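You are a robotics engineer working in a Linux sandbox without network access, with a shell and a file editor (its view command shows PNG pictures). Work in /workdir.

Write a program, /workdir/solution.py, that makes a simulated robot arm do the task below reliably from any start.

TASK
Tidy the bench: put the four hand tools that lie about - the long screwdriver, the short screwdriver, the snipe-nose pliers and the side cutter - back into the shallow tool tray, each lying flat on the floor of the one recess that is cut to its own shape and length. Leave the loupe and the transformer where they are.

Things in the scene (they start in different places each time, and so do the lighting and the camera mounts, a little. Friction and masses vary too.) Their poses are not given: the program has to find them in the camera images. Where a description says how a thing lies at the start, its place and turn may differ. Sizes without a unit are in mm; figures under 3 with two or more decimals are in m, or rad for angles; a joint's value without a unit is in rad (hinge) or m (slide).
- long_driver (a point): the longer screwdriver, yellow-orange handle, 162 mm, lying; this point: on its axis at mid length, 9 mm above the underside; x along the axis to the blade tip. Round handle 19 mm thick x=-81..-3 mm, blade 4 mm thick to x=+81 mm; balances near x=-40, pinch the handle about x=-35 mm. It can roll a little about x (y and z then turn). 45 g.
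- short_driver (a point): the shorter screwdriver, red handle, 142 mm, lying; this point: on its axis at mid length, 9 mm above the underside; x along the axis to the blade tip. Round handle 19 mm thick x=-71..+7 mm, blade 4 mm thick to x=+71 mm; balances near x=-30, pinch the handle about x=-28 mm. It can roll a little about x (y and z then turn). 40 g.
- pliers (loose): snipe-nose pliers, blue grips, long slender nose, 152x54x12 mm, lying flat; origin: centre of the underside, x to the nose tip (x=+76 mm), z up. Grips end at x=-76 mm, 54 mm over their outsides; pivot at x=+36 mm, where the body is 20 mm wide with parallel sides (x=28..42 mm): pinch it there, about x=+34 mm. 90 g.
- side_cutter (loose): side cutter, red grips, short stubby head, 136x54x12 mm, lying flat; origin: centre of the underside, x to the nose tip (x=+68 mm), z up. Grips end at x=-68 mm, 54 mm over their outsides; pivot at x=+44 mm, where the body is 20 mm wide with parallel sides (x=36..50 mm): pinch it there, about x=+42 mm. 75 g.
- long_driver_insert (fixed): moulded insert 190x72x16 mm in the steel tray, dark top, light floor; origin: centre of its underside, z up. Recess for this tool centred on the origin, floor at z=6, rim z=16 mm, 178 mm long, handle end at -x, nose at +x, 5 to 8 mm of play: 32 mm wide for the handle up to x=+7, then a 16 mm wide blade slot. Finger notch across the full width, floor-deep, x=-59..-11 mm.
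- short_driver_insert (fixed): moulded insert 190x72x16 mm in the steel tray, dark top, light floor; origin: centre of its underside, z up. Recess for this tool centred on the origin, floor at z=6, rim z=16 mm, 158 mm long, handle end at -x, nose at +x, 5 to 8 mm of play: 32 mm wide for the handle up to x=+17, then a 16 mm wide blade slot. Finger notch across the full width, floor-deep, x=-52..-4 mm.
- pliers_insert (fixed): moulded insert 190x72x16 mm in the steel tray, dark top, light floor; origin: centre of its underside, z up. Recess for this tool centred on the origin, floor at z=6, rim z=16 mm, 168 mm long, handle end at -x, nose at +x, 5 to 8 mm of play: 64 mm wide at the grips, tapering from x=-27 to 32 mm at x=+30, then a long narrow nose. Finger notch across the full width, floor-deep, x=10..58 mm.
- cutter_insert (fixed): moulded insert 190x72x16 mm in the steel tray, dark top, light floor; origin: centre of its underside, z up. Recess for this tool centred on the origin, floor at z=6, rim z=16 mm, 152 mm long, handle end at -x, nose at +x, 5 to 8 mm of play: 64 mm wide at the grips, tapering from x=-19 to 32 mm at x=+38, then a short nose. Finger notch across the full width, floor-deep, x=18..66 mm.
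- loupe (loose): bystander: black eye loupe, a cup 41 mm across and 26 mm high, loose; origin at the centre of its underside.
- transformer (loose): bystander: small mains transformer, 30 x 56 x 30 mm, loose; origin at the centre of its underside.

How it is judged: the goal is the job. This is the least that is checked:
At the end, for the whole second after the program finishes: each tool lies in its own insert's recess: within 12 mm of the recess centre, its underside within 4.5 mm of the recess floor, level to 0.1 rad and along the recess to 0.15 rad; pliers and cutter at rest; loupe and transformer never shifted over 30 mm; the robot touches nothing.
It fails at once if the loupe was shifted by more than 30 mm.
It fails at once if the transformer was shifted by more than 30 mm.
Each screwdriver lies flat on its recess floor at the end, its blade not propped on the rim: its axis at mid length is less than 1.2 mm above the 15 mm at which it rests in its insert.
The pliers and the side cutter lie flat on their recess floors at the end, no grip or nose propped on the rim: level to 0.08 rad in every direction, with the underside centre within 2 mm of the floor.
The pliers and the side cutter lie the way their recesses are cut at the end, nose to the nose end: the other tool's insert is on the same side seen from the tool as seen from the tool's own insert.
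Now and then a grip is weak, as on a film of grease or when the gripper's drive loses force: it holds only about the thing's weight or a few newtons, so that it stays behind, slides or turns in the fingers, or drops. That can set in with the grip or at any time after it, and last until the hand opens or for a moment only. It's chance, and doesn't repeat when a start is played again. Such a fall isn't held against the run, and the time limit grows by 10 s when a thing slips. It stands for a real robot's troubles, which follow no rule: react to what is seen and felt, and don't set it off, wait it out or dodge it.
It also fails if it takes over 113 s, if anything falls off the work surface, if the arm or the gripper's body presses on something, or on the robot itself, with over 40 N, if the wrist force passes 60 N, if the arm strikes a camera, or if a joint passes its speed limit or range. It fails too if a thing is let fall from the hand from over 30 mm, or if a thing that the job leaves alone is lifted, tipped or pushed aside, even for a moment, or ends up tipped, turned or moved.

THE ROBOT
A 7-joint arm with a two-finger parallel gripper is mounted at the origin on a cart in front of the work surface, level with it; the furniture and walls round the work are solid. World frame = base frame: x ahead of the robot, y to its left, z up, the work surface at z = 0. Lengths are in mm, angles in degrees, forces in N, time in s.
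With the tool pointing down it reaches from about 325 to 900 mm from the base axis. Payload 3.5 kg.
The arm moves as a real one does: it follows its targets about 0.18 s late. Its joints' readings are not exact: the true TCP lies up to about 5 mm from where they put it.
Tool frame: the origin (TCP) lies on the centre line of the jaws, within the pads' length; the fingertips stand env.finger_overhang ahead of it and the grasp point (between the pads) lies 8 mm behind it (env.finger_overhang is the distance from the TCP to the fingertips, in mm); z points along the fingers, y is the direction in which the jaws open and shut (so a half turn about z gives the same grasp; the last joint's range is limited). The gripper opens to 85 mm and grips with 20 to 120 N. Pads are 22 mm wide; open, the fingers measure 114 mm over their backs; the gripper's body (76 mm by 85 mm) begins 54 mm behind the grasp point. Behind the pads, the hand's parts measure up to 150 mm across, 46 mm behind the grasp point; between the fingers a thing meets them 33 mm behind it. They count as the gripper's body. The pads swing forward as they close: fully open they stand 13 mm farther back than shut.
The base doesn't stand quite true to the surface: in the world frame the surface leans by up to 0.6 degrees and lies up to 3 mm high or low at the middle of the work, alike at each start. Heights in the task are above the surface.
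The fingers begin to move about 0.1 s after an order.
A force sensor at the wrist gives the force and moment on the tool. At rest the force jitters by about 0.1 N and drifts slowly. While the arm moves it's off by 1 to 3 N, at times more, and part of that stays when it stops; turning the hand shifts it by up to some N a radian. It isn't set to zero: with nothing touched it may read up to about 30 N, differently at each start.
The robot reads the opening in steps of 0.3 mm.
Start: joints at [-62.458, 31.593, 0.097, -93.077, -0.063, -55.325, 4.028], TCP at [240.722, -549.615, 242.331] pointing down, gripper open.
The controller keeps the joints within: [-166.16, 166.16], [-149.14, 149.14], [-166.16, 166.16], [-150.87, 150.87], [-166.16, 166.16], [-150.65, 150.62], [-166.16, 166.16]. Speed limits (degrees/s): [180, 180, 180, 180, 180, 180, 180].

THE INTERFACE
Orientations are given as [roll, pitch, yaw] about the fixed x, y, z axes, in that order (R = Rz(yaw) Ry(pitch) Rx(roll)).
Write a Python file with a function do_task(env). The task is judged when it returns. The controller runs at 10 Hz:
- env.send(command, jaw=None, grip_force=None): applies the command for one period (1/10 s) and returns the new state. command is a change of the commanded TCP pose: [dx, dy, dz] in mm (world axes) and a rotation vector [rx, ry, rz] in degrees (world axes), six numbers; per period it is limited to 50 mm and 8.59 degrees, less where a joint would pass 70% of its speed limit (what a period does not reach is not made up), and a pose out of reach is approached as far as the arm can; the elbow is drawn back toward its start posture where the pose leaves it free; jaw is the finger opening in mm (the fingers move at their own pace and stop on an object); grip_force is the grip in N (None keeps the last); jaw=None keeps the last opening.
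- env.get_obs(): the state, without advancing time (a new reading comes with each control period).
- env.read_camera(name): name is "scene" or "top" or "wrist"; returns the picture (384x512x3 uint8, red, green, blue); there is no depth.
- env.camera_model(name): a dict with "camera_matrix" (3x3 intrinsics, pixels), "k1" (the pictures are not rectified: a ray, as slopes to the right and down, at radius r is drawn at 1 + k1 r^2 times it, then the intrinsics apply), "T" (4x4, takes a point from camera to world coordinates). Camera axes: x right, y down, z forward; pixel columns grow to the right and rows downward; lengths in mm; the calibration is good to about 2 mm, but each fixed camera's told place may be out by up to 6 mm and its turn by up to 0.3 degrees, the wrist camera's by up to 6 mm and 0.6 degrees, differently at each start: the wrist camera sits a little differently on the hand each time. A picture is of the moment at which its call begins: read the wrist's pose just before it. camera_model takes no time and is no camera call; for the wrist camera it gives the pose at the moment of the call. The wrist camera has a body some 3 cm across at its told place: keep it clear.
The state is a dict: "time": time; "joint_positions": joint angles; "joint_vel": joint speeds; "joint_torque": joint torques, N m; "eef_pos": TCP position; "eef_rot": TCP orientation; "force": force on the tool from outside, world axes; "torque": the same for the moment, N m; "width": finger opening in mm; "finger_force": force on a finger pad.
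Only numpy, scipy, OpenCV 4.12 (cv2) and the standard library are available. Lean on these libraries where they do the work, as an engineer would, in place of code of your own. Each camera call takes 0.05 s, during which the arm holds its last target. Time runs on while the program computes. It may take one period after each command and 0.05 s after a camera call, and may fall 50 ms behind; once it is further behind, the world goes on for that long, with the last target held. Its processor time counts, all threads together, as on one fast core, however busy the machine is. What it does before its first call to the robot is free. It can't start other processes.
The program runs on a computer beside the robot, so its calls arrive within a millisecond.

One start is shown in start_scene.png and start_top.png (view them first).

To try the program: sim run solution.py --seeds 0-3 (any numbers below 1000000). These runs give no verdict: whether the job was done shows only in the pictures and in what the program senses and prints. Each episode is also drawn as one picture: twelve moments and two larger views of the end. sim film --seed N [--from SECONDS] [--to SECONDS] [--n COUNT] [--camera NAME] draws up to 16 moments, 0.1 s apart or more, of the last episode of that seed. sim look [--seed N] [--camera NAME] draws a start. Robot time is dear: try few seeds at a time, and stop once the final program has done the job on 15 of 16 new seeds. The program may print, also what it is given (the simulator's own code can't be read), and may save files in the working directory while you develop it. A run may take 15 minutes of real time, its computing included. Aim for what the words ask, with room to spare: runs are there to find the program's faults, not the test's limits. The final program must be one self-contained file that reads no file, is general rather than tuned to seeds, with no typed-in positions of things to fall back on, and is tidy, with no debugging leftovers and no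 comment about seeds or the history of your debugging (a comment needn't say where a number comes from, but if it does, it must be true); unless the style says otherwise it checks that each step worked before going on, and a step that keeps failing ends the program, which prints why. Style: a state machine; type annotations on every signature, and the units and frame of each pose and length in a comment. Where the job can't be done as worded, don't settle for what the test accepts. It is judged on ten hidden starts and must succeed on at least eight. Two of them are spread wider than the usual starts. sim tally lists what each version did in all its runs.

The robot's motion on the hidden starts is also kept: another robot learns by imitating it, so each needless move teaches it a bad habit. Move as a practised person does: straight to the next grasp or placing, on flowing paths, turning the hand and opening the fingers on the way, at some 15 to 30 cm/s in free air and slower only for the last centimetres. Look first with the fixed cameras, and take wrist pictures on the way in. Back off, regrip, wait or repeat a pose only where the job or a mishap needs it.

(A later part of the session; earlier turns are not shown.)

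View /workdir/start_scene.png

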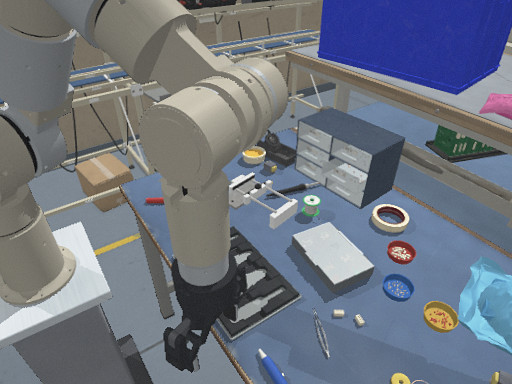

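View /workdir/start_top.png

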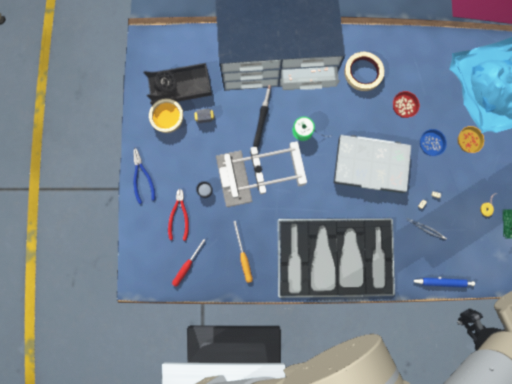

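```bash
cd /workdir && sed -n 1,620p solution.py
```

```bash
cd /workdir && sed -n '621,$p' solution.py | head -c 29000
```

```text
"""Put two screwdrivers, the pliers and the side cutter into their recesses in the tool tray.

The top camera gives the layout.  The wrist camera, calibrated on the finger pads, refines the
poses of tool and tray on the way in, watches the tool in the fingers and checks each placing.

Lengths are in mm, angles in degrees, forces in N and times in s, unless a comment says otherwise.
A pose is a 4x4 matrix that takes points from the thing's own frame to the frame named beside it.
  world frame: the robot's base; x ahead, y left, z up, the bench at z = 0.
  hand frame:  origin at the TCP; z along the fingers, y along the jaws' travel.
  tool frame:  origin on the underside, below the pinch point; x to the nose, z up.
  tray frame:  origin amid the four inserts, on their underside; x to the nose end, z up.
A station is a hand pose as [x, y, z, yaw, pitch] in the world frame; pitch 0 points straight down.
"""
from __future__ import annotations

import itertools
from dataclasses import dataclass
from enum import Enum, auto
from functools import cached_property
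from typing import Any, Callable, NamedTuple, Sequence

import cv2
import numpy as np
from scipy.spatial.distance import cdist
from scipy.spatial.transform import Rotation

cv2.setNumThreads(1)

Array = np.ndarray
Table = Sequence[Sequence[float]]

PERIOD = 0.1                              # s, one control tick
START_TCP = (240.722, -549.615, 242.331)  # mm, world: the commanded TCP at the start
WORK_CENTRE, WORK_SPAN = (560.0, -60.0), (560.0, 1100.0)  # mm, world x and y: the area searched
MIN_RADIUS = 345.0                        # mm from the base axis: nearest the hand may come
MAX_TWIST = 155.0                         # degrees of hand yaw from its bearing off the base axis

INSERT_PITCH = 73.0                       # mm, tray y: from one insert to the next
FLOOR_Z, RIM_Z = 6.0, 16.0                # mm, tray z: floor and rim of a recess
TRAY_HALF = (99.0, 149.0)                 # mm, tray x and y: half its outer size

SPEED = 240.0                             # mm/s, mean of a free stroke
TURN_RATE = 50.0                          # degrees/s, mean of a free stroke
FEEL_SPEED = 7.0                          # mm/s, where the fingers may meet something
HOVER_Z = 112.0                           # mm, world: TCP height that clears the bench's clutter
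SEARCH_Z, OVERVIEW_Z = 135.0, 175.0       # mm, world: TCP heights that show a tool; the tray
CARRY_Z, CARRY_HIGH_Z = 38.0, 90.0        # mm, world: carried tool's underside; over tall clutter
LOW_CLUTTER, TALL_CLUTTER = 30.0, 72.0    # mm above the bench
SLOW_ZONE = 12.0                          # mm, the last part of a descent
TIP_CLEARANCE = 3.0                       # mm, fingertips above the underside of the tool gripped
RELEASE_GAP, SLIPPED_GAP = 0.8, 4.5       # mm of air under a tool let go; under one that slipped
MAX_SLIP = 12.0                           # mm that a held tool's end may move and still be placed

JAW_OPEN, JAW_TIGHT = 34.0, 28.0          # mm: to grasp; in the finger notch or a tight place
HELD_WIDTH = (12.0, 23.0)                 # mm, opening read with a tool in the fingers
GRIP_FORCE = 60.0                         # N
TOUCH_SLOW, TOUCH_FAST = 4.0, 8.0         # N, upward, that count as a touch: creeping; otherwise
MAX_TRIES = 6                             # grasps for one tool


class TaskError(Exception):
    """A step that cannot be done; the message says why."""


# ---------------------------------------------------------------------------------- geometry

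def pose_of(position: Sequence[float], yaw: float = 0.0, pitch: float = 0.0,
            roll: float = 0.0) -> Array:
    """Pose from a position (mm) and angles (degrees), both in the parent frame."""
    pose = np.eye(4)
    pose[:3, :3] = Rotation.from_euler("xyz", [roll, pitch, yaw], degrees=True).as_matrix()
    pose[:3, 3] = position
    return pose


def station_of(pose: Array) -> Array:
    """Position (mm) of a pose, and yaw and pitch (degrees) of its x axis, in its parent frame."""
    return np.r_[pose[:3, 3], np.degrees([np.arctan2(pose[1, 0], pose[0, 0]),
                                          -np.arcsin(np.clip(pose[2, 0], -1, 1))])]


def moved(pose: Array, points: Array) -> Array:
    """Points (mm) taken from a pose's own frame to its parent frame."""
    return points @ pose[:3, :3].T + pose[:3, 3]


def unit(vectors: Array) -> Array:
    return vectors / np.linalg.norm(vectors, axis=-1, keepdims=True)


def placed(points: Array, stations: Array) -> Array:
    """World x, y (mm) of a level thing's own points at each station: (stations, points, 2)."""
    spots = (stations[:, 0] + 1j * stations[:, 1])[:, None] + np.outer(
        np.exp(1j * np.radians(stations[:, 3])), points[:, 0] + 1j * points[:, 1])
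    return np.stack([spots.real, spots.imag], axis=-1)


def ease(seconds: float) -> Array:
    """Progress 0..1 at each tick of a stroke that starts and ends at rest."""
    t = np.linspace(0, 1, max(2, round(seconds / PERIOD)) + 1)
    return t * t * (3 - 2 * t)


def tip_reach(width: float, overhang: float) -> float:
    """Hand z (mm) of the fingertips at an opening (mm): the pads swing on 57 mm links."""
    return overhang - 56.8 + float(np.sqrt(57.15 ** 2 - (width / 2 - 6) ** 2))


# ------------------------------------------------------------------------------------ shapes

# Weights on red, green and blue whose sum is larger inside a part than around it.
RED, ORANGE, BLUE = (1.0, -1.0, 0.0), (1.0, 0.0, -1.0), (-1.2, 0.0, 0.8)
STEEL, LIGHT, DARK = (1.0, 0.0, -0.4), (1 / 3,) * 3, (-1 / 3,) * 3
Colour = tuple[float, float, float]


class Outline(NamedTuple):
    """Edge samples of a thing, one to a row, in its own frame (mm)."""
    centre: Array   # on the axis of a round part, or at mid height of an upright face
    normal: Array   # outward
    tangent: Array
    radius: Array   # of a round part
    rise: Array     # half the height of an upright face; negative for the wall of a hollow
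    colour: Array


def joined(parts: Sequence[Outline]) -> Outline:
    return Outline(*(np.concatenate(column) for column in zip(*parts)))


def edge(start: Sequence[float], end: Sequence[float], normal: Sequence[float], count: int,
         colour: Colour, rise: float = 0.0) -> Outline:
    """A straight edge between two points (mm, own frame)."""
    centre = np.linspace(start, end, count)
    rows = np.ones((count, 1))
    return Outline(centre, rows * normal, rows * unit(centre[-1] - centre[0]),
                   np.zeros(count), np.full(count, rise), rows * colour)


def flanks(table: Table, z: float, colour: Colour, rise: float = 0.0, step: float = 4.0,
           inward: bool = False) -> Outline:
    """The pair of edges, mirrored in y, along rows of (x, y, radius) (mm, own frame)."""
    x, y, radius = np.array(table, float).T
    xs = np.arange(x[0] + step / 2, x[-1], step)
    slope = (np.interp(xs + 1, x, y) - np.interp(xs - 1, x, y)) / 2
    one, zero = np.ones_like(xs), np.zeros_like(xs)
    return joined([Outline(np.c_[xs, side * np.interp(xs, x, y), z * one],
                           unit(np.c_[-slope, side * one, zero]) * (-1 if inward else 1),
                           unit(np.c_[one, side * slope, zero]), np.interp(xs, x, radius),
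                           rise * one, np.outer(one, colour)) for side in (1, -1)])


def shifted(outline: Outline, offset: Sequence[float]) -> Outline:
    return outline._replace(centre=outline.centre + offset)


@dataclass(frozen=True, eq=False)
class Tool:
    name: str
    colour: Colour    # of its handle or grips
    pinch: float      # mm, from mid length toward the nose
    height: float     # mm, as it lies
    outline: Outline  # tool frame
    recess: Outline   # insert's frame: as the tray frame, but centred on the insert
    opening: Array    # rows of (x, half width) of the recess, mm, insert's frame

    @cached_property
    def rim(self) -> Array:
        """Points (mm, tool frame) around the tool."""
        return self.outline.centre + self.outline.normal * self.outline.radius[:, None]

    @cached_property
    def painted(self) -> Array:
        """Which edge samples belong to the handle or grips."""
        return (self.outline.colour == self.colour).all(1)

    @cached_property
    def handle(self) -> Outline:
        """The outline without the steel, which does not stand out against the tray."""
        return Outline(*(column[self.painted] for column in self.outline))


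def recess_outline(length: float, walls: Sequence[Table], notch: tuple[float, float]) -> Outline:
    """Edges of a recess's light floor; walls are rows of (x, half width), mm, insert's frame."""
    middle, depth = (FLOOR_Z + RIM_Z) / 2, (FLOOR_Z - RIM_Z) / 2
    sides = joined([flanks([(x, y, 0) for x, y in wall], middle, LIGHT, depth, 6.0)
                    for wall in walls])
    in_notch = (sides.centre[:, 0] > notch[0]) & (sides.centre[:, 0] < notch[1])
    sides.centre[in_notch, 2], sides.rise[in_notch] = FLOOR_Z, 0.0
    half, butt = length / 2, walls[0][0][1] - 9
    return joined([sides,
                   edge((-half, -butt, middle), (-half, butt, middle), (-1, 0, 0), 6, LIGHT, depth),
                   edge((half, -3, middle), (half, 3, middle), (1, 0, 0), 4, LIGHT, depth)])


def screwdriver(name: str, colour: Colour, length: float, pinch: float,
                notch: tuple[float, float]) -> Tool:
    """Lengths in mm; x is counted from mid length, as in the insert's frame."""
    butt, tip = -length / 2, length / 2
    handle = [(butt + x, 0, r) for x, r in ((3, 8.2), (8, 9.1), (18, 8.0), (30, 9.0), (45, 9.4),
                                            (58, 9.2), (66, 7.9), (76, 5.4))]
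    outline = joined([
        flanks(handle, 9, colour),
        flanks([(butt + 82, 0, 2), (tip - 4, 0, 2)], 9, STEEL, step=6.0),
        edge((butt, -4, 9), (butt, 4, 9), (-1, 0, 0), 5, colour, 5),
        edge((butt + 77, -3.5, 9), (butt + 77, 3.5, 9), (1, 0, 0), 4, colour, 3),
        edge((tip, -0.7, 9), (tip, 0.7, 9), (1, 0, 0), 2, STEEL)])
    walls = [[(butt + 1, 16), (butt + 79, 16)], [(butt + 93, 8), (tip + 3, 8)]]
    opening = np.array([(butt - 8, 16), (butt + 87, 16), (butt + 88, 8), (tip + 8, 8)])
    return Tool(name, colour, pinch, 19.0, shifted(outline, (-pinch, 0, 0)),
                recess_outline(length + 16, walls, notch), opening)


def pivot_tool(name: str, colour: Colour, length: float, pinch: float, head: Table,
               nose_wall: Table, notch: tuple[float, float]) -> Tool:
    """Lengths in mm; head and nose_wall are rows of (x from mid length, half width)."""
    butt, tip = -length / 2, length / 2
    grip = [(butt + x, y, r) for x, y, r in ((5, 18.2, 4.7), (19, 21.4, 4.7), (35, 22.3, 4.7),
                                             (51, 20.8, 4.5), (67, 17.6, 4.3), (83, 11.6, 4.0),
                                             (101, 5.1, 3.7))]
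    outline = joined([
        flanks(grip, 6, colour, step=5.0),
        flanks(grip[:-1], 6, colour, step=5.0, inward=True),
        flanks([(x, y, 0) for x, y in head], 6, STEEL, 4),
        *(edge((butt, 17 * side, 6), (butt, 19 * side, 6), (-1, 0, 0), 3, colour, 1)
          for side in (1, -1)),
        edge((tip - 1.4, -0.7, 6), (tip - 1.4, 0.7, 6), (1, 0, 0), 2, STEEL, 2)])
    wall = [(butt + 4, 32), (butt + 49, 32), (butt + 73, 26.7), (butt + 106, 16), *nose_wall]
    opening = np.array([(butt - 8, 32), *wall, (tip + 8, 5)])
    return Tool(name, colour, pinch, 12.0, shifted(outline, (-pinch, 0, 0)),
                recess_outline(length + 16, [wall], notch), opening)


TOOLS = (
    screwdriver("long screwdriver", ORANGE, 162, -35, (-59, -11)),
    screwdriver("short screwdriver", RED, 142, -28, (-52, -4)),
    pivot_tool("pliers", BLUE, 152, 34, [(29, 8.8), (40, 9.0), (58, 6.0), (74, 2.1)],
               [(48, 14.2), (78, 8.9)], (10, 58)),
    pivot_tool("side cutter", RED, 136, 42, [(37, 8.7), (49, 9.0), (58, 7.0), (66, 3.2)],
               [(56, 15.2), (70, 11.7)], (18, 66)),
)


def fingertips(width: float, thickness: float = 14.5) -> Array:
    """Points (mm, tool frame) under the two fingers at an opening (mm)."""
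    return np.array([(x, side * (width / 2 + y), 0) for x in (-11, 0, 11)
                     for y in np.linspace(0, thickness, 3) for side in (1, -1)])


def slot_y(slot: int) -> float:
    """Tray y (mm) of an insert, counted from the left."""
    return (1.5 - slot) * INSERT_PITCH


def tray_outline(order: Sequence[Tool]) -> Outline:
    """Edges of the four recess floors (tray frame), the tools' order given from the left."""
    return joined([shifted(tool.recess, (0, slot_y(slot), 0)) for slot, tool in enumerate(order)])


def pad_outline(width: float, tip: float) -> Outline:
    """Edges of the finger pads (hand frame) at an opening (mm), the tips at hand z = tip (mm)."""
    parts = []
    for side in (1, -1):
        y = side * width / 2
        parts += [edge((10, y + side, tip), (10, y + 6 * side, tip), (1, 0, 1), 5, DARK),
                  edge((7, y, tip), (-7, y, tip), (0, -side, 0), 8, DARK),
                  edge((-10, y, tip - 4), (-10, y, tip - 27), (0, -side, 0), 10, DARK)]
    return joined(parts)


def hand_hulls(width: float, tip: float) -> list[Array]:
    """Corners (mm, hand frame) of convex pieces that cover the hand in the wrist picture."""
    y = width / 2
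    finger = [(11, y, tip), (11, y + 9, tip), (11, y + 15, tip - 10), (11, y + 15, tip - 38),
              (11, y, tip - 38)]
    links = [(12, y + 3, tip - 46), (12, y + 32, tip - 46), (18, 9, -76), (18, 68, -76)]
    palm = [(36, 0, -86), (36, 45, -86), (36, 0, -95), (36, 45, -95)]
    return [np.vstack([np.multiply(piece, (1, side, 1)), np.multiply(piece, (-1, side, 1))])
            for piece in (finger, links, palm) for side in (1, -1)]


# ------------------------------------------------------------------------------------ vision

class View(NamedTuple):
    image: Array   # red, green, blue as floats; NaN where the hand is in the way
    matrix: Array  # intrinsics, pixels
    k1: float
    pose: Array    # of the camera (mm), in the frame that the view is used in

    def project(self, points: Array) -> Array:
        """Pixels of points (mm, the view's frame)."""
        local = (points - self.pose[:3, 3]) @ self.pose[:3, :3]
        slope = local[..., :2] / np.maximum(local[..., 2:], 1.0)
        slope *= 1 + self.k1 * np.minimum((slope ** 2).sum(-1, keepdims=True), 1.5)
        return (slope * self.matrix.diagonal()[:2] + self.matrix[:2, 2]).astype(np.float32)

    def sample(self, points: Array) -> Array:
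        """Colours at a grid of points (mm, the view's frame); NaN where they are not seen."""
        return cv2.remap(self.image, self.project(points), None, cv2.INTER_LINEAR,
                         borderValue=(np.nan,) * 3)

    def within(self, frame: Array) -> View:
        """The same view for use in the frame with the given pose (mm, the view's frame)."""
        return self._replace(pose=np.linalg.inv(frame) @ self.pose)
< truncated lines 305-348 >
... the edge points found and their outward normals
    (mm, view's frame), which samples were found, which are visible, and a pixel's size (mm).
    """
    eye = view.within(pose).pose[:3, 3]
    across = unit(np.cross(outline.tangent, outline.centre - eye))
    across *= np.sign((across * outline.normal).sum(1))[:, None]
    model = outline.centre + across * outline.radius[:, None]
    model[:, 2] += outline.rise * np.sign(across[:, 2])
    pixel = float(np.median(np.linalg.norm(model - eye, axis=1)) / view.matrix[0, 0])

    count = int(2 * reach / pixel) + 4
    offsets = np.arange(-count, count + 1) * pixel / 2
    points, normals = moved(pose, model), across @ pose[:3, :3].T
    colours = view.sample(points[:, None] + offsets[:, None] * normals[:, None])
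    level, light = np.einsum("nkc,nc->nk", colours, outline.colour), colours.mean(2)
    drop, offsets = level[:, :-4] - level[:, 4:], offsets[2:-2]
    visible = np.isfinite(drop[:, count - 3:count]).all(1)
    contrast = np.nan_to_num(drop / (light[:, :-4] + light[:, 4:] + 30))

    rows = np.arange(len(points))
    best = np.argmax(contrast * np.exp(-0.5 * (offsets / reach) ** 2), axis=1)
    found = visible & (contrast[rows, best] > 0.08) & (best > 0) & (best < len(offsets) - 1)
    near = np.clip(best[:, None] + np.arange(-3, 4), 0, len(offsets) - 1)
    peak = np.nan_to_num(drop)[rows[:, None], near]
    peak = np.maximum(peak - 0.5 * peak.max(1, keepdims=True), 0) + 1e-6
    points = points + normals * np.average(offsets[near], axis=1, weights=peak)[:, None]
    return model, points, normals, found, visible, pixel


def fit_outline(view: View, outline: Outline, pose: Array, covariance: Array,
                reaches: Sequence[float]) -> Fit:
    """Refine a pose (mm, view's frame) on the picture's edges, searching ever shorter reaches."""
    prior, change, fitted = np.linalg.inv(covariance), np.zeros(6), pose.copy()
    for reach in reaches:
        model, points, normals, found, visible, pixel = find_edges(view, outline, fitted, reach)
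        for scale in np.maximum(0.7 * pixel, reach / np.array([1.5, 3.0, 6.0])):
            current = moved(fitted, model)
            error = ((points - current) * normals).sum(1)
            jacobian = np.c_[normals, np.cross(current - fitted[:3, 3], normals)]
            weighted = jacobian.T * (found / (1 + (error / scale) ** 2) ** 2 / pixel ** 2)
            information = prior + weighted @ jacobian
            change += np.linalg.solve(information, weighted @ error - prior @ change)
            fitted[:3, 3] = pose[:3, 3] + change[:3]
            fitted[:3, :3] = Rotation.from_rotvec(change[3:]).as_matrix() @ pose[:3, :3]
    error = ((points - moved(fitted, model)) * normals).sum(1)
    agree = found & (np.abs(error) < max(1.0, 0.8 * pixel))
    return Fit(fitted, np.linalg.inv(information), agree.sum() / max(visible.sum(), 1),
               visible.mean())


def colour_map(picture: Array, colour: Colour) -> Array:
    """How surely (0..1) each pixel shows a colour, in light or in shade."""
    red, green, blue = np.moveaxis(picture, 2, 0)
    if colour == STEEL:
        level = np.log(np.maximum(red - 0.3 * blue, 0) + 15)
        return np.clip(cv2.morphologyEx(level, cv2.MORPH_TOPHAT, np.ones((11, 11))) / 0.7, 0, 1)
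    if colour == RED:
        level = ((red - np.maximum(green, blue)) / (red + 15) - 0.25) / 0.2
        level = np.minimum(level, (0.3 - (green - blue) / (red + 15)) / 0.1)
    elif colour == ORANGE:
        level = (np.minimum(green - blue, 3 * (red - green)) / (red + 15) - 0.12) / 0.15
    else:
        level = ((blue - green) / (blue + 8) - 0.35) / 0.1
    return np.clip(level, 0, 1)


def detect_tool(view: View, tool: Tool, grid: Grid, roll: float = 0.0) -> Array | None:
    """Pose (mm, world) at which a tool best matches the colours on a world-aligned grid.

    The tool is taken to lie along the grid's plane, turned about its length by roll (degrees).
    """
    picture, outline, painted = grid.picture(view), tool.outline, tool.painted
    margin = int(180 / grid.cell)
    paint, steel = (np.pad(colour_map(picture, colour), margin) for colour in (tool.colour, STEEL))
    inside = outline.centre + outline.normal * np.maximum(outline.radius - 4, 0)[:, None]
    inside -= outline.normal * 2.5 * (outline.radius == 0)[:, None]
    rolled = pose_of((0, 0, 0), roll=roll)
    inside, outside = moved(rolled, inside), moved(rolled, tool.rim + 4.5 * outline.normal)

    # Each guess puts a point of the handle on a painted pixel, at one of the headings.
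    pivot = inside[np.argmin(np.abs(inside[:, 0] + 20))]
    headings = np.arange(-180.0, 180.0, 4.0)
    turns = np.outer(headings, (0, 0, 0, 1))
    anchors = np.flatnonzero(paint > 0.6)
    if not anchors.size:
        return None
    anchor, turn = (a.ravel() for a in np.meshgrid(anchors, np.arange(len(headings))))

    def mean_at(layer: Array, points: Array) -> Array:
        steps = np.rint(placed(points - pivot, turns) / grid.cell).astype(int)
        return layer.ravel()[anchor[:, None] + (steps @ (layer.shape[1], 1))[turn]].mean(1)

    for stride, keep in ((13, 4000), (1, 1000)):
        score = mean_at(paint, inside[painted][::stride]) - mean_at(paint, outside[::stride])
        kept = np.argsort(-score)[:keep]
        anchor, turn, score = anchor[kept], turn[kept], score[kept]
    best = np.argmax(score + 0.4 * (mean_at(steel, inside[~painted])
                                    - mean_at(steel, outside[~painted])))
    if score[best] < 0.35:
        return None
    spot = grid.points(np.subtract(np.unravel_index(anchor[best], paint.shape), margin))
    offset = (-pivot[0], -pivot[1], -inside[:, 2].mean())
    return pose_of(spot, headings[turn[best]]) @ pose_of(offset) @ rolled


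def fit_tray(view: View, order: Sequence[Tool], pose: Array, covariance: Array,
             reaches: Sequence[float]) -> tuple[Fit, tuple[Tool, ...]]:
    """Fit the tray (mm, world) and settle which is which of the inserts that look alike."""
    long, short, pliers, cutter = TOOLS
    drivers, nippers = {long: short, short: long}, {pliers: cutter, cutter: pliers}
    orders = [tuple(swap.get(tool, tool) for tool in order)
              for swap in ({}, drivers, nippers, drivers | nippers)]
    return max(((fit_outline(view, tray_outline(order), pose, covariance, reaches), order)
                for order in orders), key=lambda result: result[0].support)


def detect_tray(view: View) -> tuple[Fit, tuple[Tool, ...]]:
    """The tray's pose (mm, world) and its inserts' order from the left, from the top view."""
    slot_cells, length_cells = 16, 41
    cell = INSERT_PITCH / slot_cells
    along, across = ((np.arange(n) - (n - 1) / 2) * cell for n in (length_cells, slot_cells))
    floors = [np.clip((np.interp(along, *tool.opening.T, left=-9, right=-9)[:, None]
                       - np.abs(across)) / cell + 0.5, 0, 1).astype(np.float32) for tool in TOOLS]
    guesses = []
    for heading in np.arange(-39.0, 40.0, 3.0):
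        grid = Grid(pose_of((*WORK_CENTRE, RIM_Z), heading), WORK_SPAN, cell)
        grey = np.log(grid.picture(view)[..., 0] + 15)
        match = np.array([cv2.matchTemplate(grey, floor, cv2.TM_CCOEFF_NORMED) for floor in floors])
        width = match.shape[2] - 3 * slot_cells
        slots = np.array([match[:, :, (3 - slot) * slot_cells:][:, :, :width] for slot in range(4)])
        row, column = np.unravel_index(slots.max(1).sum(0).argmax(), slots.shape[2:])
        middle = np.array([row + (length_cells - 1) / 2, column + 2 * slot_cells - 0.5])
        guesses += [(slots[range(4), order, row, column].sum(), heading, grid.points(middle), order)
                    for order in itertools.permutations(range(4))]
    _, heading, centre, order = max(guesses, key=lambda guess: guess[0])
    return fit_tray(view, [TOOLS[i] for i in order], pose_of((*centre[:2], 2.0), heading),
                    spread(6, 6, 10, 0.3, 0.3, 3), (8, 6, 4, 3))


class Clutter:
    """What the top view shows on the bench besides tray and tools, as distances to keep."""

    def __init__(self, view: View, tray: Array, tools: dict[Tool, Array]) -> None:
        """The poses of tray and tools are in mm, world, as the top view gives them."""
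        self.grid = Grid(pose_of((*WORK_CENTRE, 25.0)), WORK_SPAN, 2.5)
        self.shift = np.zeros(2)  # mm, world x, y: from the top camera's places to the hand's
        red, _, blue = np.moveaxis(self.grid.picture(view), 2, 0)
        redness = (red + 5) / (blue + 5)
        mat_redness, mat_blue = np.median(redness[redness < 0.65]), np.median(blue[redness < 0.65])
        plain_mat = cv2.morphologyEx((redness < mat_redness + 0.1).astype(np.uint8),
                                     cv2.MORPH_OPEN, np.ones((5, 5)))
        outlines, _ = cv2.findContours(plain_mat, cv2.RETR_EXTERNAL, cv2.CHAIN_APPROX_SIMPLE)
        bench = cv2.fillConvexPoly(np.zeros_like(plain_mat),
                                   cv2.convexHull(max(outlines, key=cv2.contourArea)), 1)
        things = cv2.erode(bench, np.ones((19, 19))) & ((redness > mat_redness + 0.17)
                                                        | (blue < 0.3 * mat_blue))
        corners = np.array(list(itertools.product((-1, 1), (-1, 1), (0,)))) * (*TRAY_HALF, 0)
        covered = [(moved(tray, corners), 7)]
        for tool, pose in tools.items():
            covered += [(moved(pose, tool.rim[part]), 3) for part in (tool.painted, ~tool.painted)]
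        for points, border in covered:
            hull = cv2.convexHull(self.grid.cells(points[:, :2])[:, ::-1].astype(np.int32))
            cv2.polylines(cv2.fillConvexPoly(things, hull, 0), [hull], True, 0, border)
        _, labels, stats, _ = cv2.connectedComponentsWithStats(things)
        area = (stats[:, cv2.CC_STAT_AREA] * self.grid.cell ** 2)[labels] * things  # mm^2
        # Things no larger than the loupe or the transformer are low enough to be passed over.
        # Closing the tall ones restores a rail where it crosses a tool.
        tall = cv2.morphologyEx((area > 2600).astype(np.uint8), cv2.MORPH_CLOSE, np.ones((11, 11)))
        free = (tall == 0, (area < 500) | (area > 2600), bench > 0)
        self.distances = self.grid.cell * np.array([
            np.minimum(cv2.distanceTransform(mask.astype(np.uint8), cv2.DIST_L2, 3), 100)
            for mask in free])

    def room(self, points: Array, stations: Array) -> Array:
        """Least distances (mm) of points (tool frame) at each station: (3, stations).

        The rows are for tall things, low things and the edge of the bench.
        """
        cells = self.grid.cells(placed(points, stations) - self.shift)
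        return self.distances[:, cells[..., 0], cells[..., 1]].min(2)


class Cameras:
    """Takes the pictures and keeps the wrist camera's place on the hand."""

    def __init__(self, env: Any, arm: Arm) -> None:
        self.env, self.arm = env, arm
        self.told_mount = np.linalg.inv(arm.pose) @ env.camera_model("wrist")["T"]  # mm, hand
        self.pad_offsets: list[Array] = []  # mm, hand: pads as seen, less where they should be

    def take(self, name: str) -> View:
        """A view in the world frame, by the camera's told pose."""
        model = self.env.camera_model(name)
        return View(self.env.read_camera(name).astype(np.float32), model["camera_matrix"],
                    model["k1"], model["T"])

    def calibrate(self) -> None:
        """Measure the wrist camera's place on the finger pads, which must be wide open."""
        view = self.take("wrist")._replace(pose=self.told_mount)
        pads = pad_outline(self.arm.width, self.arm.tip)
        starts = [pose_of((x, y, 0)) for x, y in itertools.product((-8, -4, 0, 4, 8), repeat=2)]
        loose = spread(6, 6, 4, 0.01, 0.01, 0.01)
        start = pose_of(self.pad_offsets[-1]) if self.pad_offsets else max(
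            (fit_outline(view, pads, start, loose, (3, 1.5)) for start in starts),
            key=lambda fit: fit.support).pose
        fit = fit_outline(view, pads, start, loose, (1.5, 1.0))
        if fit.support > 0.7:
            self.pad_offsets.append(fit.pose[:3, 3])

    def wrist(self) -> tuple[View, Array]:
        """A calibrated wrist view (world frame) and the hand's pose (mm, world) at its moment."""
        view = self.take("wrist")
        hand = view.pose @ np.linalg.inv(self.told_mount)
        mount = pose_of(-np.median(self.pad_offsets, axis=0)) @ self.told_mount
        view = view._replace(image=cv2.GaussianBlur(view.image, (3, 3), 0.6), pose=hand @ mount)
        for hull in hand_hulls(self.arm.width, self.arm.tip):
            pixels = np.rint(view.project(moved(hand, hull))).astype(np.int32)
            cv2.fillConvexPoly(view.image, cv2.convexHull(pixels), (np.nan,) * 3)
        return view, hand


# ------------------------------------------------------------------------------------ motion

class Arm:
    """Moves the hand by strokes, which add up where they overlap and so flow into each other."""

    def __init__(self, env: Any) -> None:
        self.env = env
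        self.state = env.get_obs()
        self.sent = np.r_[START_TCP, self.state["eef_rot"][2], 0.0]  # station last commanded
        self.steps = np.zeros((0, 5))                                # station changes to come
        self.jaw: float | None = None                                # mm, opening ordered
        self.free_force = float(self.state["force"][2])              # N, world z, untouched
        self.speed = 0.0                                             # mm/s, last commanded
        self.ticks = 0

    @property
    def pose(self) -> Array:
        """The hand's pose as read (mm, world)."""
        return pose_of(self.state["eef_pos"], *self.state["eef_rot"][::-1])

    @property
    def width(self) -> float:
        return float(self.state["width"])

    @property
    def tip(self) -> float:
        """Hand z (mm) of the fingertips."""
        return tip_reach(self.width, self.env.finger_overhang)

    @property
    def goal(self) -> Array:
        """The station at which the strokes under way will end."""
        return self.sent + self.steps.sum(0)

    @property
    def time_left(self) -> float:
        return len(self.steps) * PERIOD

    @property
    def push(self) -> float:
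        """Force (N) with which something bears up against the hand."""
        return float(self.state["force"][2]) - self.free_force

    @property
    def touches(self) -> bool:
        return self.push > (TOUCH_SLOW if self.speed < 1.5 * FEEL_SPEED else TOUCH_FAST)

    def follow(self, path: Array, lead: float | None = None) -> None:
        """Add a stroke, a station to a tick: now, or lead (s) before the others end."""
        first = 0 if lead is None else max(0, len(self.steps) - round(lead / PERIOD))
        last = first + len(path) - 1
        self.steps = np.pad(self.steps, ((0, max(0, last - len(self.steps))), (0, 0)))
```

```text
        self.steps[first:last] += np.diff(path, axis=0)

    def glide(self, goal: Array, seconds: float | None = None, lead: float | None = None) -> None:
        """Add the straight stroke that makes the motion end at a station."""
        change = goal - self.goal
        if seconds is None:
            seconds = 0.4 + max(np.linalg.norm(change[:3]) / SPEED,
                                np.abs(change[3:]).max() / TURN_RATE)
        self.follow(np.outer(ease(seconds), change), lead)

    def glide_to_height(self, z: float, seconds: float | None = None,
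                        lead: float | None = None) -> None:
        """Add the upright stroke that makes the TCP end at world z (mm)."""
        self.glide(np.r_[self.goal[:2], z, self.goal[3:]], seconds, lead)

    def creep_down(self, depth: float) -> None:
        """Go on down by depth (mm), slowly enough to stop at a touch."""
        ticks = max(1, round(depth / FEEL_SPEED / PERIOD))
        self.follow(np.outer(np.linspace(0, -depth, ticks + 1), (0, 0, 1, 0, 0)), lead=0.1)

    def brake(self) -> None:
        """Give up the strokes under way: stay at this height and roll out within two ticks."""
        self.steps = self.steps[:1].sum(0) * np.outer((0.5, 0.2), (1, 1, 0, 1, 1))
        self.steps[0, 2] = self.state["eef_pos"][2] - self.sent[2]

    def ease_off(self) -> None:
        """Stop pressing: pull the target up sharply, then settle just above the touch."""
        self.steps = np.outer((self.state["eef_pos"][2] + 3.0 - self.sent[2], -2.2), (0, 0, 1, 0, 0))
        self.finish()

    def step(self) -> None:
        """Run one tick."""
        target = self.sent + self.steps[:1].sum(0)
        before, after = (Rotation.from_euler("xyz", [180, station[4], station[3]], degrees=True)
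                         for station in (self.sent, target))
        command = np.r_[target[:3] - self.sent[:3], (after * before.inv()).as_rotvec(degrees=True)]
        if abs(self.push) < TOUCH_SLOW / 2 or self.sent[2] > HOVER_Z - 20:
            self.free_force += 0.2 * self.push
        self.state = self.env.send(command, jaw=self.jaw, grip_force=GRIP_FORCE)
        self.sent, self.steps = target, self.steps[1:]
        self.speed = float(np.linalg.norm(command[:3])) / PERIOD
        self.ticks += 1

    def finish(self) -> None:
        """Run the strokes under way to their end."""
        while self.time_left:
            self.step()

    def finish_or_touch(self) -> None:
        """Run the strokes under way to their end, or until something is touched."""
        while self.time_left:
            self.step()
            if self.touches:
                self.ease_off()


def backward(station: Array) -> Array:
    """The change of a station that draws a tool 1 mm back along its length."""
    yaw = np.radians(station[3])
    return np.array([-np.cos(yaw), -np.sin(yaw), 0, 0, 0])


def over_tray(points: Array, stations: Array, tray: Array, margin: float) -> Array:
    """For each station, whether points (tool frame) come within margin (mm) of the tray."""
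    spots = (placed(points, stations) - tray[:2, 3]) @ tray[:2, :2]
    return (np.abs(spots) < np.add(TRAY_HALF, margin)).all(2).any(1)


def withdrawal(tool: Tool, start: Array, tray: Array, clutter: Clutter) -> float:
    """How far (mm) a tool at a station must be drawn back so that its nose is free to rise."""
    distances = np.arange(0.0, 105.0, 5.0)
    stations = start + np.outer(distances, backward(start))
    room = clutter.room(tool.rim[tool.rim[:, 0] > 15], stations)[0]
    if room[0] >= 8:
        return 0.0
    blocked = over_tray(tool.rim, stations, tray, 0) | (clutter.room(tool.rim, stations)[1] < 6)
    return float(distances[np.argmax(np.minimum(room, 12) * (np.cumsum(blocked) == 0))])


def carry_path(tool: Tool, start: Array, end: Array, clutter: Clutter) -> tuple[Array, float]:
    """Stations of a level curve that takes a tool round the clutter, and the height to use.

    The height is the tool's underside (mm, world z).  The curve also keeps the tool over the
    bench and, where a small detour will do, away from the bystanders, in case it should fall.
    """
    body = np.vstack([tool.rim[::5], tool.rim[-1:], fingertips(HELD_WIDTH[1])])
    u, chord, back = np.linspace(0, 1, 31)[:, None], end - start, backward(end)
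    level_chord = chord * (1, 1, 0, 0, 0)
    bends = [(back * first - level_chord * late, back * second - level_chord * late)
             for first, second, late in itertools.product(range(0, 370, 40), range(0, 250, 45),
                                                          (0.0, 0.2, 0.4))]
    paths = np.array([start + chord * u + 3 * u * (1 - u) * ((1 - u) * first + u * second)
                      for first, second in bends])
    tall, low, brink = clutter.room(body, paths.reshape(-1, 5)).reshape(3, len(paths), -1)
    along = np.cumsum(np.linalg.norm(np.diff(paths[..., :2], axis=1, prepend=paths[:, :1, :2]),
                                     axis=2) + 1e-6, axis=1)
    risk = (0.1 * np.maximum(22 - tall, 0) + 0.08 * np.maximum(15 - low, 0)
            + 0.15 * np.maximum(15 - brink, 0))
    fouls = tall.min(1) < min(12.0, tall[0, 0] - 1, tall[0, -1] - 1)
    too_near = np.hypot(paths[..., 0], paths[..., 1]).min(1) < MIN_RADIUS
    best = np.lexsort((along[:, -1] * (1 + risk.mean(1)), fouls, too_near))[0]
    length = along[best, -1]
    progress = length * ease(0.4 + max(length / SPEED, abs(chord[3]) / TURN_RATE))
    return (np.column_stack([np.interp(progress, along[best], column) for column in paths[best].T]),
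            CARRY_HIGH_Z if fouls[best] else CARRY_Z)


# --------------------------------------------------------------------------------------- job

class State(Enum):
    SURVEY = auto()
    CHOOSE = auto()
    APPROACH = auto()
    DESCEND = auto()
    GRIP = auto()
    CARRY = auto()
    LOWER = auto()
    RELEASE = auto()
    SET_DOWN = auto()
    REGRIP = auto()
    SHIFT = auto()
    ROLL = auto()
    SEARCH = auto()
    INSPECT = auto()
    DONE = auto()


LYING = spread(6, 6, 3, 0.6, 0.6, 4)        # world: a tool on the bench, known roughly
ASTRAY = spread(6, 6, 10, 6, 6, 4)          # world: a tool that may lie on something
DRIFT = spread(0.7, 0.7, 0.4, 0.1, 0.1, 0.2)  # world: change from one wrist picture to the next
IN_FINGERS = spread(3, 0.2, 1, 0.2, 5, 0.2)  # hand: a tool slipping between the pads
FIXED = spread(*[0.01] * 6)


class Job:
    """The state machine: each handler does one step, checks it and names the next state."""

    tray: Fit                  # world
    tray_from_top: Array       # pose, mm, world, as the top camera gives it
    order: tuple[Tool, ...]    # of the inserts, from the left
    clutter: Clutter
    tool: Tool                 # the one being worked on
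    sighting: Fit | None       # of that tool by the wrist camera, world
    gripped: Array             # pose of that tool just after the fingers closed, mm, hand
    held: Array                # its latest pose, mm, hand

    def __init__(self, env: Any) -> None:
        self.arm = Arm(env)
        self.cameras = Cameras(env, self.arm)
        self.lying: dict[Tool, Array] = {}  # poses (mm, world) of the tools not yet put away
        self.astray: list[Tool] = []        # tools that slipped or were not where expected
        self.stowed: dict[Tool, Array] = {}  # and of those that are
        self.bench_z = 0.0                  # mm, world, where the last tool lay
        self.tries = dict.fromkeys(TOOLS, 0)
        self.misses = 0                     # wrist pictures in a row without the held tool
        self.tray_sighted = self.order_confirmed = False  # by the wrist camera

    def run(self) -> None:
        handlers: dict[State, Callable[[], State]] = {
            State.SURVEY: self.survey, State.CHOOSE: self.choose, State.APPROACH: self.approach,
            State.DESCEND: self.descend, State.GRIP: self.grip, State.CARRY: self.carry,
            State.LOWER: self.lower, State.RELEASE: self.release, State.SET_DOWN: self.set_down,
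            State.REGRIP: self.regrip, State.SHIFT: self.shift, State.ROLL: self.roll,
            State.SEARCH: self.search, State.INSPECT: self.inspect}
        state = State.SURVEY
        while state is not State.DONE:
            state = handlers[state]()

    # States.

    def survey(self) -> State:
        """Find tray, tools and clutter with the top camera."""
        for _ in range(3):
            view = self.cameras.take("top")
            tray, self.order = detect_tray(view)
            found = {tool: self.find_from_top(view, tool) for tool in TOOLS}
            missing = [tool.name for tool, pose in found.items() if pose is None]
            missing += ["tray"] * int(tray.support < 0.6)
            if not missing:
                self.lying, self.tray_from_top = found, tray.pose
                self.tray = Fit(tray.pose, spread(8, 8, 6, 0.6, 0.6, 1))
                self.clutter = Clutter(view, tray.pose, found)
                self.cameras.calibrate()
                return State.CHOOSE
        raise TaskError(f"the top camera does not show: {', '.join(missing)}")

    def choose(self) -> State:
        """Take the tool nearest to the tray, unless another tool bars its way out."""
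        if not self.lying:
            return State.INSPECT

        def rank(tool: Tool) -> tuple[bool, float]:
            station = station_of(self.lying[tool])
            back = withdrawal(tool, station, self.tray.pose, self.clutter)
            barred = back > 0 and self.tools_under(tool, tool.rim, station + back * backward(station))
            return bool(barred), float(np.linalg.norm(station[:2] - self.tray.pose[:2, 3]))

        self.tool, self.sighting = min(self.lying, key=rank), None
        return State.APPROACH

    def approach(self) -> State:
        """Fly to above the tool, calibrating and sighting tray and tool on the way."""
        arm = self.arm
        self.count_try()
        arm.glide(self.hover_station())
        while arm.time_left > 0.45 or (arm.time_left and not self.sighting):
            calibrated = len(self.cameras.pad_offsets) >= 3
            if calibrated:
                arm.jaw = JAW_OPEN
            arm.step()
            if arm.ticks % 3:
                continue
            if not calibrated:
                self.cameras.calibrate()
                continue
            view, _ = self.cameras.wrist()
            self.sight_tray(view)
            if self.sight_tool(view):
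                arm.glide(self.hover_station())
                if arm.time_left < 0.75:
                    break
        if len(self.cameras.pad_offsets) < 3:
            raise TaskError("the wrist camera does not show the finger pads")
        if self.sighting or self.sight_tool(self.cameras.wrist()[0]):
            return State.DESCEND
        return self.mishap("is not where it was seen", State.SEARCH)

    def descend(self) -> State:
        """Bring the fingers down on either side of the tool, steering by the wrist camera."""
        arm, grasp = self.arm, self.grasp_station()
        arm.glide(np.r_[grasp[:2], arm.goal[2], grasp[3:]], max(arm.time_left, 0.3))
        blind = 0.0  # mm, the part of the way on which the fingers may meet something
        ground = self.ground(fingertips(JAW_OPEN), grasp)
        if self.tool not in self.astray:
            self.bench_z = self.lying[self.tool][2, 3]
        elif ground > self.bench_z:
            arm.jaw = JAW_TIGHT
            blind = max(0.0, ground + arm.env.finger_overhang + TIP_CLEARANCE - grasp[2])
        self.plan_descent(grasp[2], 0.45, blind)
        misses = 0
        while arm.time_left:
            arm.step()
            if arm.touches:
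                arm.ease_off()
            elif arm.ticks % 2 == 0 and arm.time_left > 0.45 and arm.speed > 1.5 * FEEL_SPEED:
                misses = 0 if self.sight_tool(self.cameras.wrist()[0]) else misses + 1
                if misses >= 2 and arm.sent[2] > grasp[2] + 15:
                    arm.brake()
                    return self.mishap("has gone from under the hand", State.SEARCH)
                arm.glide(self.grasp_station(), 0.4)
        if arm.sent[2] > self.grasp_station()[2] + min(self.tool.height - 9, 8.5):
            return self.mishap("lies too close to something for the fingers", State.SHIFT)
        return State.GRIP

    def grip(self) -> State:
        """Close the fingers and see how the tool sits in them."""
        arm = self.arm
        piled = self.tool in self.astray and self.ground(self.tool.rim, arm.goal) > self.bench_z
        remedy = State.SHIFT if piled else State.SET_DOWN
        self.close_fingers()
        if not self.feels_held():
            weak = HELD_WIDTH[0] < arm.width < HELD_WIDTH[1]
            return self.mishap("was not gripped firmly", State.SET_DOWN if weak else remedy)
        view, hand = self.cameras.wrist()
        expected = np.linalg.inv(hand) @ self.sighting.pose
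        station = station_of(expected)
        centred = pose_of((station[0], 0, station[2]), 0, station[4], 180)
        doubt = 4.0 if self.tool in self.astray else 1.0
        fit = fit_outline(view.within(hand), self.outline_in_hand(), centred,
                          doubt * spread(1, 0.3, 0.5, 0.2, 0.7, 0.4), (4, 2, 1.5))
        if fit.support < 0.5:
            return self.mishap("is not seen in the fingers", remedy)
        self.gripped, self.held, self.misses = fit.pose, fit.pose, 0
        return State.CARRY

    def carry(self) -> State:
        """Lift the tool and take it round the clutter to above its recess."""
        arm = self.arm
        start, end = arm.goal, self.place_station()
        above_tool = (arm.pose[2, 3] - (arm.pose @ self.held)[2, 3])  # mm, TCP over its underside
        back = withdrawal(self.tool, start, self.tray.pose, self.clutter)
        if back:
            arm.glide_to_height(start[2] + 8, 0.4)
            arm.glide(arm.goal + back * backward(start), 0.4 + back / 120, lead=0.2)
        path, height = carry_path(self.tool, arm.goal, np.r_[end[:2], arm.goal[2], end[3:]],
                                  self.clutter)
        lift = max(height + above_tool, start[2] + 22)
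        arm.glide_to_height(lift, 0.4 + (lift - start[2]) / 170, lead=0.2)
        arm.follow(path, lead=0.3)
        while arm.time_left > 0.35:
            arm.step()
            if not self.watch_load():
                return self.mishap("slipped on the way", State.SET_DOWN)
            end = self.place_station()
            arm.glide(np.r_[end[:2], lift, end[3:]], 0.3)
        return State.LOWER

    def lower(self) -> State:
        """Lower the tool to the floor of its recess, and stop a little short if it slips now."""
        arm, secure = self.arm, True
        self.plan_descent(self.place_station()[2], 0.25, 0.0)
        while arm.time_left:
            arm.step()
            if arm.touches:
                arm.ease_off()
            elif secure and arm.time_left > 0.45:
                secure = self.watch_load()
                arm.glide(self.place_station() if secure else arm.goal + (0, 0, SLIPPED_GAP, 0, 0),
                          0.4)
            elif arm.width < HELD_WIDTH[0]:
                return self.mishap("fell over its recess", State.SET_DOWN)
        return State.RELEASE

    def release(self) -> State:
        """Let go, and check while rising that the tool lies in its recess."""
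        arm = self.arm
        self.open_fingers(JAW_TIGHT)
        arm.glide_to_height(HOVER_Z, 0.8)
        for tick in range(8):
            arm.step()
            if tick >= 3 and self.is_seated(self.cameras.wrist()[0], self.tool, 1.0):
                return self.put_away()
        self.lying[self.tool] = self.seat(self.tool)
        return self.mishap("does not lie right in its recess", State.SEARCH)

    def set_down(self) -> State:
        """After a slip: stop, put down whatever is still in the fingers, and open them."""
        arm, tool = self.arm, self.tool
        arm.brake()
        if np.linalg.norm(arm.goal[:2] - self.lying[tool][:2, 3]) > 10:
            if arm.width > HELD_WIDTH[0]:
                arm.glide(arm.goal + self.way_to_clear_ground(arm.goal, 0.0))
            self.lying[tool] = pose_of((*arm.goal[:2], self.ground(tool.rim, arm.goal)), arm.goal[3])
        rest = self.grasp_station()[2] + SLIPPED_GAP
        if arm.goal[2] > rest + 3 and arm.width > HELD_WIDTH[0]:
            arm.glide_to_height(rest, 0.4 + (arm.goal[2] - rest) / 100, lead=0.4)
            while arm.time_left and arm.width > HELD_WIDTH[0]:
                arm.step()
                if arm.touches:
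                    arm.ease_off()
            arm.steps = arm.steps[:0]
        self.open_fingers(JAW_OPEN)
        on_bench = self.lying[tool][2, 3] < self.bench_z + 4
        return State.REGRIP if on_bench else State.SEARCH

    def regrip(self) -> State:
        """Take the tool again from here, if it lies on the bench between the open fingers."""
        view, hand = self.cameras.wrist()
        fit = fit_outline(view, self.tool.outline, self.lying[self.tool],
                          spread(4, 4, 1, 0.3, 0.3, 3), (8, 5, 3, 2))
        offset = station_of(np.linalg.inv(hand) @ fit.pose)
        if fit.support < 0.75 or abs(offset[1]) > 5 or abs(offset[3]) > 8:
            return State.SEARCH
        self.count_try()
        self.sighting, self.lying[self.tool] = fit, fit.pose
        return State.DESCEND

    def shift(self) -> State:
        """Pinch a tool that is hemmed in by whichever part is free, and move it into the open."""
        arm, tool, pose = self.arm, self.tool, self.lying[self.tool]
        free = self.free_hold()
        if free is None:
            return State.ROLL
        hold, width, blind = free
        offset = self.way_to_clear_ground(station_of(pose), 30.0)
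        lowest = moved(pose, tool.rim)[:, 2].min() - tool.height / 2  # mm, world z
        under, beyond = (self.ground(tool.rim, station_of(pose) + way) for way in (0, offset))
        self.come_down_at(hold, width, blind)
        self.close_fingers()
        if arm.state["finger_force"] > 0.3 * GRIP_FORCE and arm.width > 0.5:
            start_z = arm.goal[2]
            arm.glide_to_height(start_z + max(under, beyond, lowest) - lowest + SLIPPED_GAP)
            for _ in range(4):
                arm.step()
            arm.glide(arm.goal + offset, lead=0.1)
            arm.glide_to_height(start_z + beyond - lowest + SLIPPED_GAP, 0.9, lead=0.1)
            arm.finish_or_touch()
            self.lying[tool] = pose_of(offset[:3]) @ pose
        self.open_fingers(width)
        return State.SEARCH

    def roll(self) -> State:
        """Roll or slide a tool that offers no hold into the open, under the shut fingertips."""
        arm, station = self.arm, self.grasp_station()
        away = unit(self.way_to_clear_ground(station, 30.0))
        station[2:] = station[2] + self.tool.height - TIP_CLEARANCE - 4, station[3], 0.0
        self.come_down_at(station - 3 * away, 0.0, 8.0)
        arm.glide_to_height(arm.goal[2] - 1.2, 0.3)
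        arm.glide(arm.goal + 28 * away, 1.4, lead=0.0)
        while arm.time_left:
            arm.step()
            if arm.push > 20:
                arm.glide_to_height(arm.goal[2] + 0.5, 0.2)
        return State.SEARCH

    def search(self) -> State:
        """Find the tool again: from above where it was lost, else with the top camera."""
        arm, tool = self.arm, self.tool
        if arm.goal[2] < HOVER_Z:
            arm.glide_to_height(HOVER_Z)
        middle = station_of(self.lying[tool] @ pose_of((-tool.pinch, 0, 0)))
        for z in (SEARCH_Z, SEARCH_Z + 100):
            arm.glide(self.view_station(middle, z), lead=0.45)
            arm.finish()
            view, _ = self.cameras.wrist()
            if self.is_seated(view, tool, 0.0):
                return self.put_away()
            fit = self.find_from_wrist(view, tool, middle, 2.6 * z + 50)
            if fit:
                self.sighting, self.lying[tool] = fit._replace(covariance=ASTRAY), fit.pose
                return State.APPROACH
        arm.glide(np.r_[START_TCP, 0.0, 0.0])
        arm.finish()
        pose = self.find_from_top(self.cameras.take("top"), tool)
        if pose is None:
            raise TaskError(f"the {tool.name} cannot be found")
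        self.sighting, self.lying[tool] = None, pose
        return State.APPROACH

    def inspect(self) -> State:
        """Draw back to see the whole tray, and check all four tools once more."""
        arm = self.arm
        arm.glide(self.view_station(station_of(self.tray.pose), OVERVIEW_Z))
        arm.finish()
        doubtful = list(TOOLS)
        for _ in range(3):
            view, _ = self.cameras.wrist()
            doubtful = [tool for tool in doubtful if not self.is_seated(view, tool, 2.0)]
            if not doubtful:
                return State.DONE
            arm.step()
        self.tool = doubtful[0]
        self.lying[self.tool] = self.stowed.pop(self.tool)
        self.count_try()
        return self.mishap("does not lie right in the end", State.SEARCH)

    # Bookkeeping.

    def count_try(self) -> None:
        self.tries[self.tool] += 1
        if self.tries[self.tool] > MAX_TRIES:
            raise TaskError(f"the {self.tool.name} is not put away after {MAX_TRIES} tries")

    def mishap(self, what: str, remedy: State) -> State:
        print(f"{self.arm.state['time']:.1f} s: the {self.tool.name} {what}")
        self.astray.append(self.tool)
        return remedy

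    def put_away(self) -> State:
        del self.lying[self.tool]
        self.stowed[self.tool] = self.seat(self.tool)
        return State.CHOOSE

    # Stations and motions.

    def seat(self, tool: Tool) -> Array:
        """Pose (mm, world) of a tool that lies in the middle of its recess."""
        return self.tray.pose @ pose_of((tool.pinch, slot_y(self.order.index(tool)), FLOOR_Z))

    def grasp_station(self) -> Array:
        """Where the hand pinches the tool; it tilts only with a tool that lies aslant."""
        pose = self.lying[self.tool]
        station = station_of(pose @ pose_of((0, 0, self.tool.height / 2)))
        station[4] = np.clip(station[4], -15, 15) if abs(station[4]) > 3 else 0.0
        above_middle = self.arm.env.finger_overhang + TIP_CLEARANCE - self.tool.height / 2
        station[:3] = moved(pose_of(station[:3], *station[3:]), np.array([0, 0, above_middle]))
        if self.tool in self.astray:
            station[2] = max(station[2], self.bench_z + self.arm.env.finger_overhang + 2
                             + 0.2 * abs(station[4]))
        bearing = np.degrees(np.arctan2(station[1], station[0]))
        twist = (station[3] - bearing + 180) % 360 - 180
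        if abs(twist) > MAX_TWIST or np.hypot(*station[:2]) < MIN_RADIUS - 20:
            raise TaskError(f"the {self.tool.name} lies where the hand cannot take it")
        station[3] = bearing + twist
        return station

    def hover_station(self) -> Array:
        grasp = self.grasp_station()
        return np.r_[grasp[:2], HOVER_Z, grasp[3:]]

    def place_station(self) -> Array:
        """Where the hand must be for the tool, as it sits in the fingers, to lie in its recess."""
        held = station_of(self.held)
        pitch = held[4] if abs(held[4]) > 2.5 else 0.0
        seat = self.seat(self.tool)
        level_seat = pose_of(seat[:3, 3] + (0, 0, RELEASE_GAP), station_of(seat)[3])
        station = station_of(level_seat @ np.linalg.inv(pose_of(held[:3], held[3], pitch, 180)))
        station[2] = max(station[2], seat[2, 3] + self.arm.tip + 1.5 + 0.2 * abs(pitch))
        return station

    def view_station(self, spot: Array, z: float) -> Array:
        """The station at world z (mm) from which the wrist camera looks at another station."""
        position = (spot + 40 * backward(spot))[:2]
        position *= max(1.0, MIN_RADIUS / np.hypot(*position))
        return np.r_[position, z, spot[3], 0.0]

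    def plan_descent(self, z: float, lead: float, blind: float) -> None:
        """Take the TCP down to world z (mm): slowly at the end, and creeping the last blind mm."""
        arm = self.arm
        fast = arm.goal[2] - z - blind - SLOW_ZONE
        if fast > 0:
            arm.glide_to_height(arm.goal[2] - fast, 0.4 + fast / 180, lead)
        blind = min(blind, max(arm.goal[2] - z, 0.0))
        arm.glide_to_height(z + blind, 0.3 + abs(arm.goal[2] - z - blind) / 30, lead=0.3)
        if blind:
            arm.creep_down(blind)

    def come_down_at(self, station: Array, width: float, blind: float) -> None:
        """Hop to a station nearby with a new opening (mm); creep the last blind mm or to a touch."""
        arm = self.arm
        self.open_fingers(max(arm.width, JAW_TIGHT))
        arm.glide_to_height(max(arm.goal[2], station[2]) + 20)
        arm.glide(np.r_[station[:2], arm.goal[2], station[3:]], lead=0.1)
        arm.finish()
        arm.jaw = width
        self.plan_descent(station[2], 0.0, blind)
        arm.finish_or_touch()

    def free_hold(self) -> tuple[Array, float, float] | None:
        """The station and opening (mm) for pinching the tool's freest round part, if any is free.

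        Also the part (mm) of the way down on which the fingers may meet something.
        """
        pose, outline = self.lying[self.tool], self.tool.outline
        side = np.abs(outline.centre[:, 1])
        holds = []
        for i in np.flatnonzero((outline.radius > 0) & (outline.normal[:, 1] > 0)
                                & ((side == 0) | (side > 17))):
            spot, along = moved(pose, outline.centre[i]), pose[:3, :3] @ outline.tangent[i]
            station = np.r_[spot, np.degrees(np.arctan2(along[1], along[0])), 0.0]
            width = 2 * outline.radius[i] + 6
            tight, roomy = (self.ground(fingertips(width, thickness), station)
                            for thickness in (7.0, 15.0))
            if spot[2] < max(tight, roomy - 7) + 0.5:
                continue
            merit = (2 * min(spot[2] - tight, 4) + min(spot[2] - roomy, 4)
                     - 0.02 * np.linalg.norm(outline.centre[i]))
            tips = max(spot[2] - 4, self.bench_z + 2)
            station[2] = tips + self.arm.env.finger_overhang
            station[3] = self.arm.goal[3] + (station[3] - self.arm.goal[3] + 180) % 360 - 180
            holds.append((merit, station, width, max(roomy + 3 - tips, 5.0)))
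        return max(holds, key=lambda hold: hold[0])[1:] if holds else None

    def way_to_clear_ground(self, station: Array, least: float) -> Array:
        """The sideways change of a station, least (mm) or more, to the best place for the tool.

        That is the open bench, or else a level part of the tray, with room for the fingers.
        """
        body = np.vstack([self.tool.rim[::2], fingertips(JAW_OPEN + 16)])
        ways = []
        for side in (1, -1):
            for distance in np.arange(0.0, 91.0, 15.0):
                way = side * distance * np.r_[self.tray.pose[:2, 1], 0, 0, 0]
                highest = self.ground(body, station + way) - self.bench_z
                centre = self.ground(np.zeros((1, 3)), station + way) - self.bench_z
                to_tall, _, to_brink = self.clutter.room(self.tool.rim, (station + way)[None])[:, 0]
                if distance and (to_tall < 5 or to_brink < 10):
                    break
                ways.append((distance < least, highest + 2 * (highest - centre) + distance / 4, way))
        return min(ways, key=lambda option: option[:2])[2]

    def close_fingers(self) -> None:
        self.arm.jaw = 0.0
        for tick in range(8):
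            before = self.arm.width
            self.arm.step()
            if tick >= 2 and abs(self.arm.width - before) < 1:
                return

    def open_fingers(self, width: float) -> None:
        """Open the fingers to a width (mm)."""
        self.arm.jaw = width
        for tick in range(8):
            self.arm.step()
            if tick and self.arm.width > width - 2:
                return
        if self.arm.width < width - 6:
            raise TaskError("the fingers do not open")

    def ground(self, points: Array, station: Array) -> float:
        """World z (mm) of the highest thing known to be under points (tool frame) at a station."""
        tall, low, _ = self.clutter.room(points, station[None])[:, 0]
        heights = [self.bench_z + max(TALL_CLUTTER * (tall < 3), LOW_CLUTTER * (low < 3))]
        if over_tray(points, station[None], self.tray.pose, 2)[0]:
            heights.append(self.tray.pose[2, 3] + RIM_Z)
        return float(max(heights + self.tools_under(self.tool, points, station)))

    def tools_under(self, tool: Tool, points: Array, station: Array) -> list[float]:
        """World z (mm) of the tops of other tools under points (tool's frame) at a station."""
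        spots = placed(points, station[None])[0]
        return [pose[2, 3] + other.height for other, pose in (self.lying |
```

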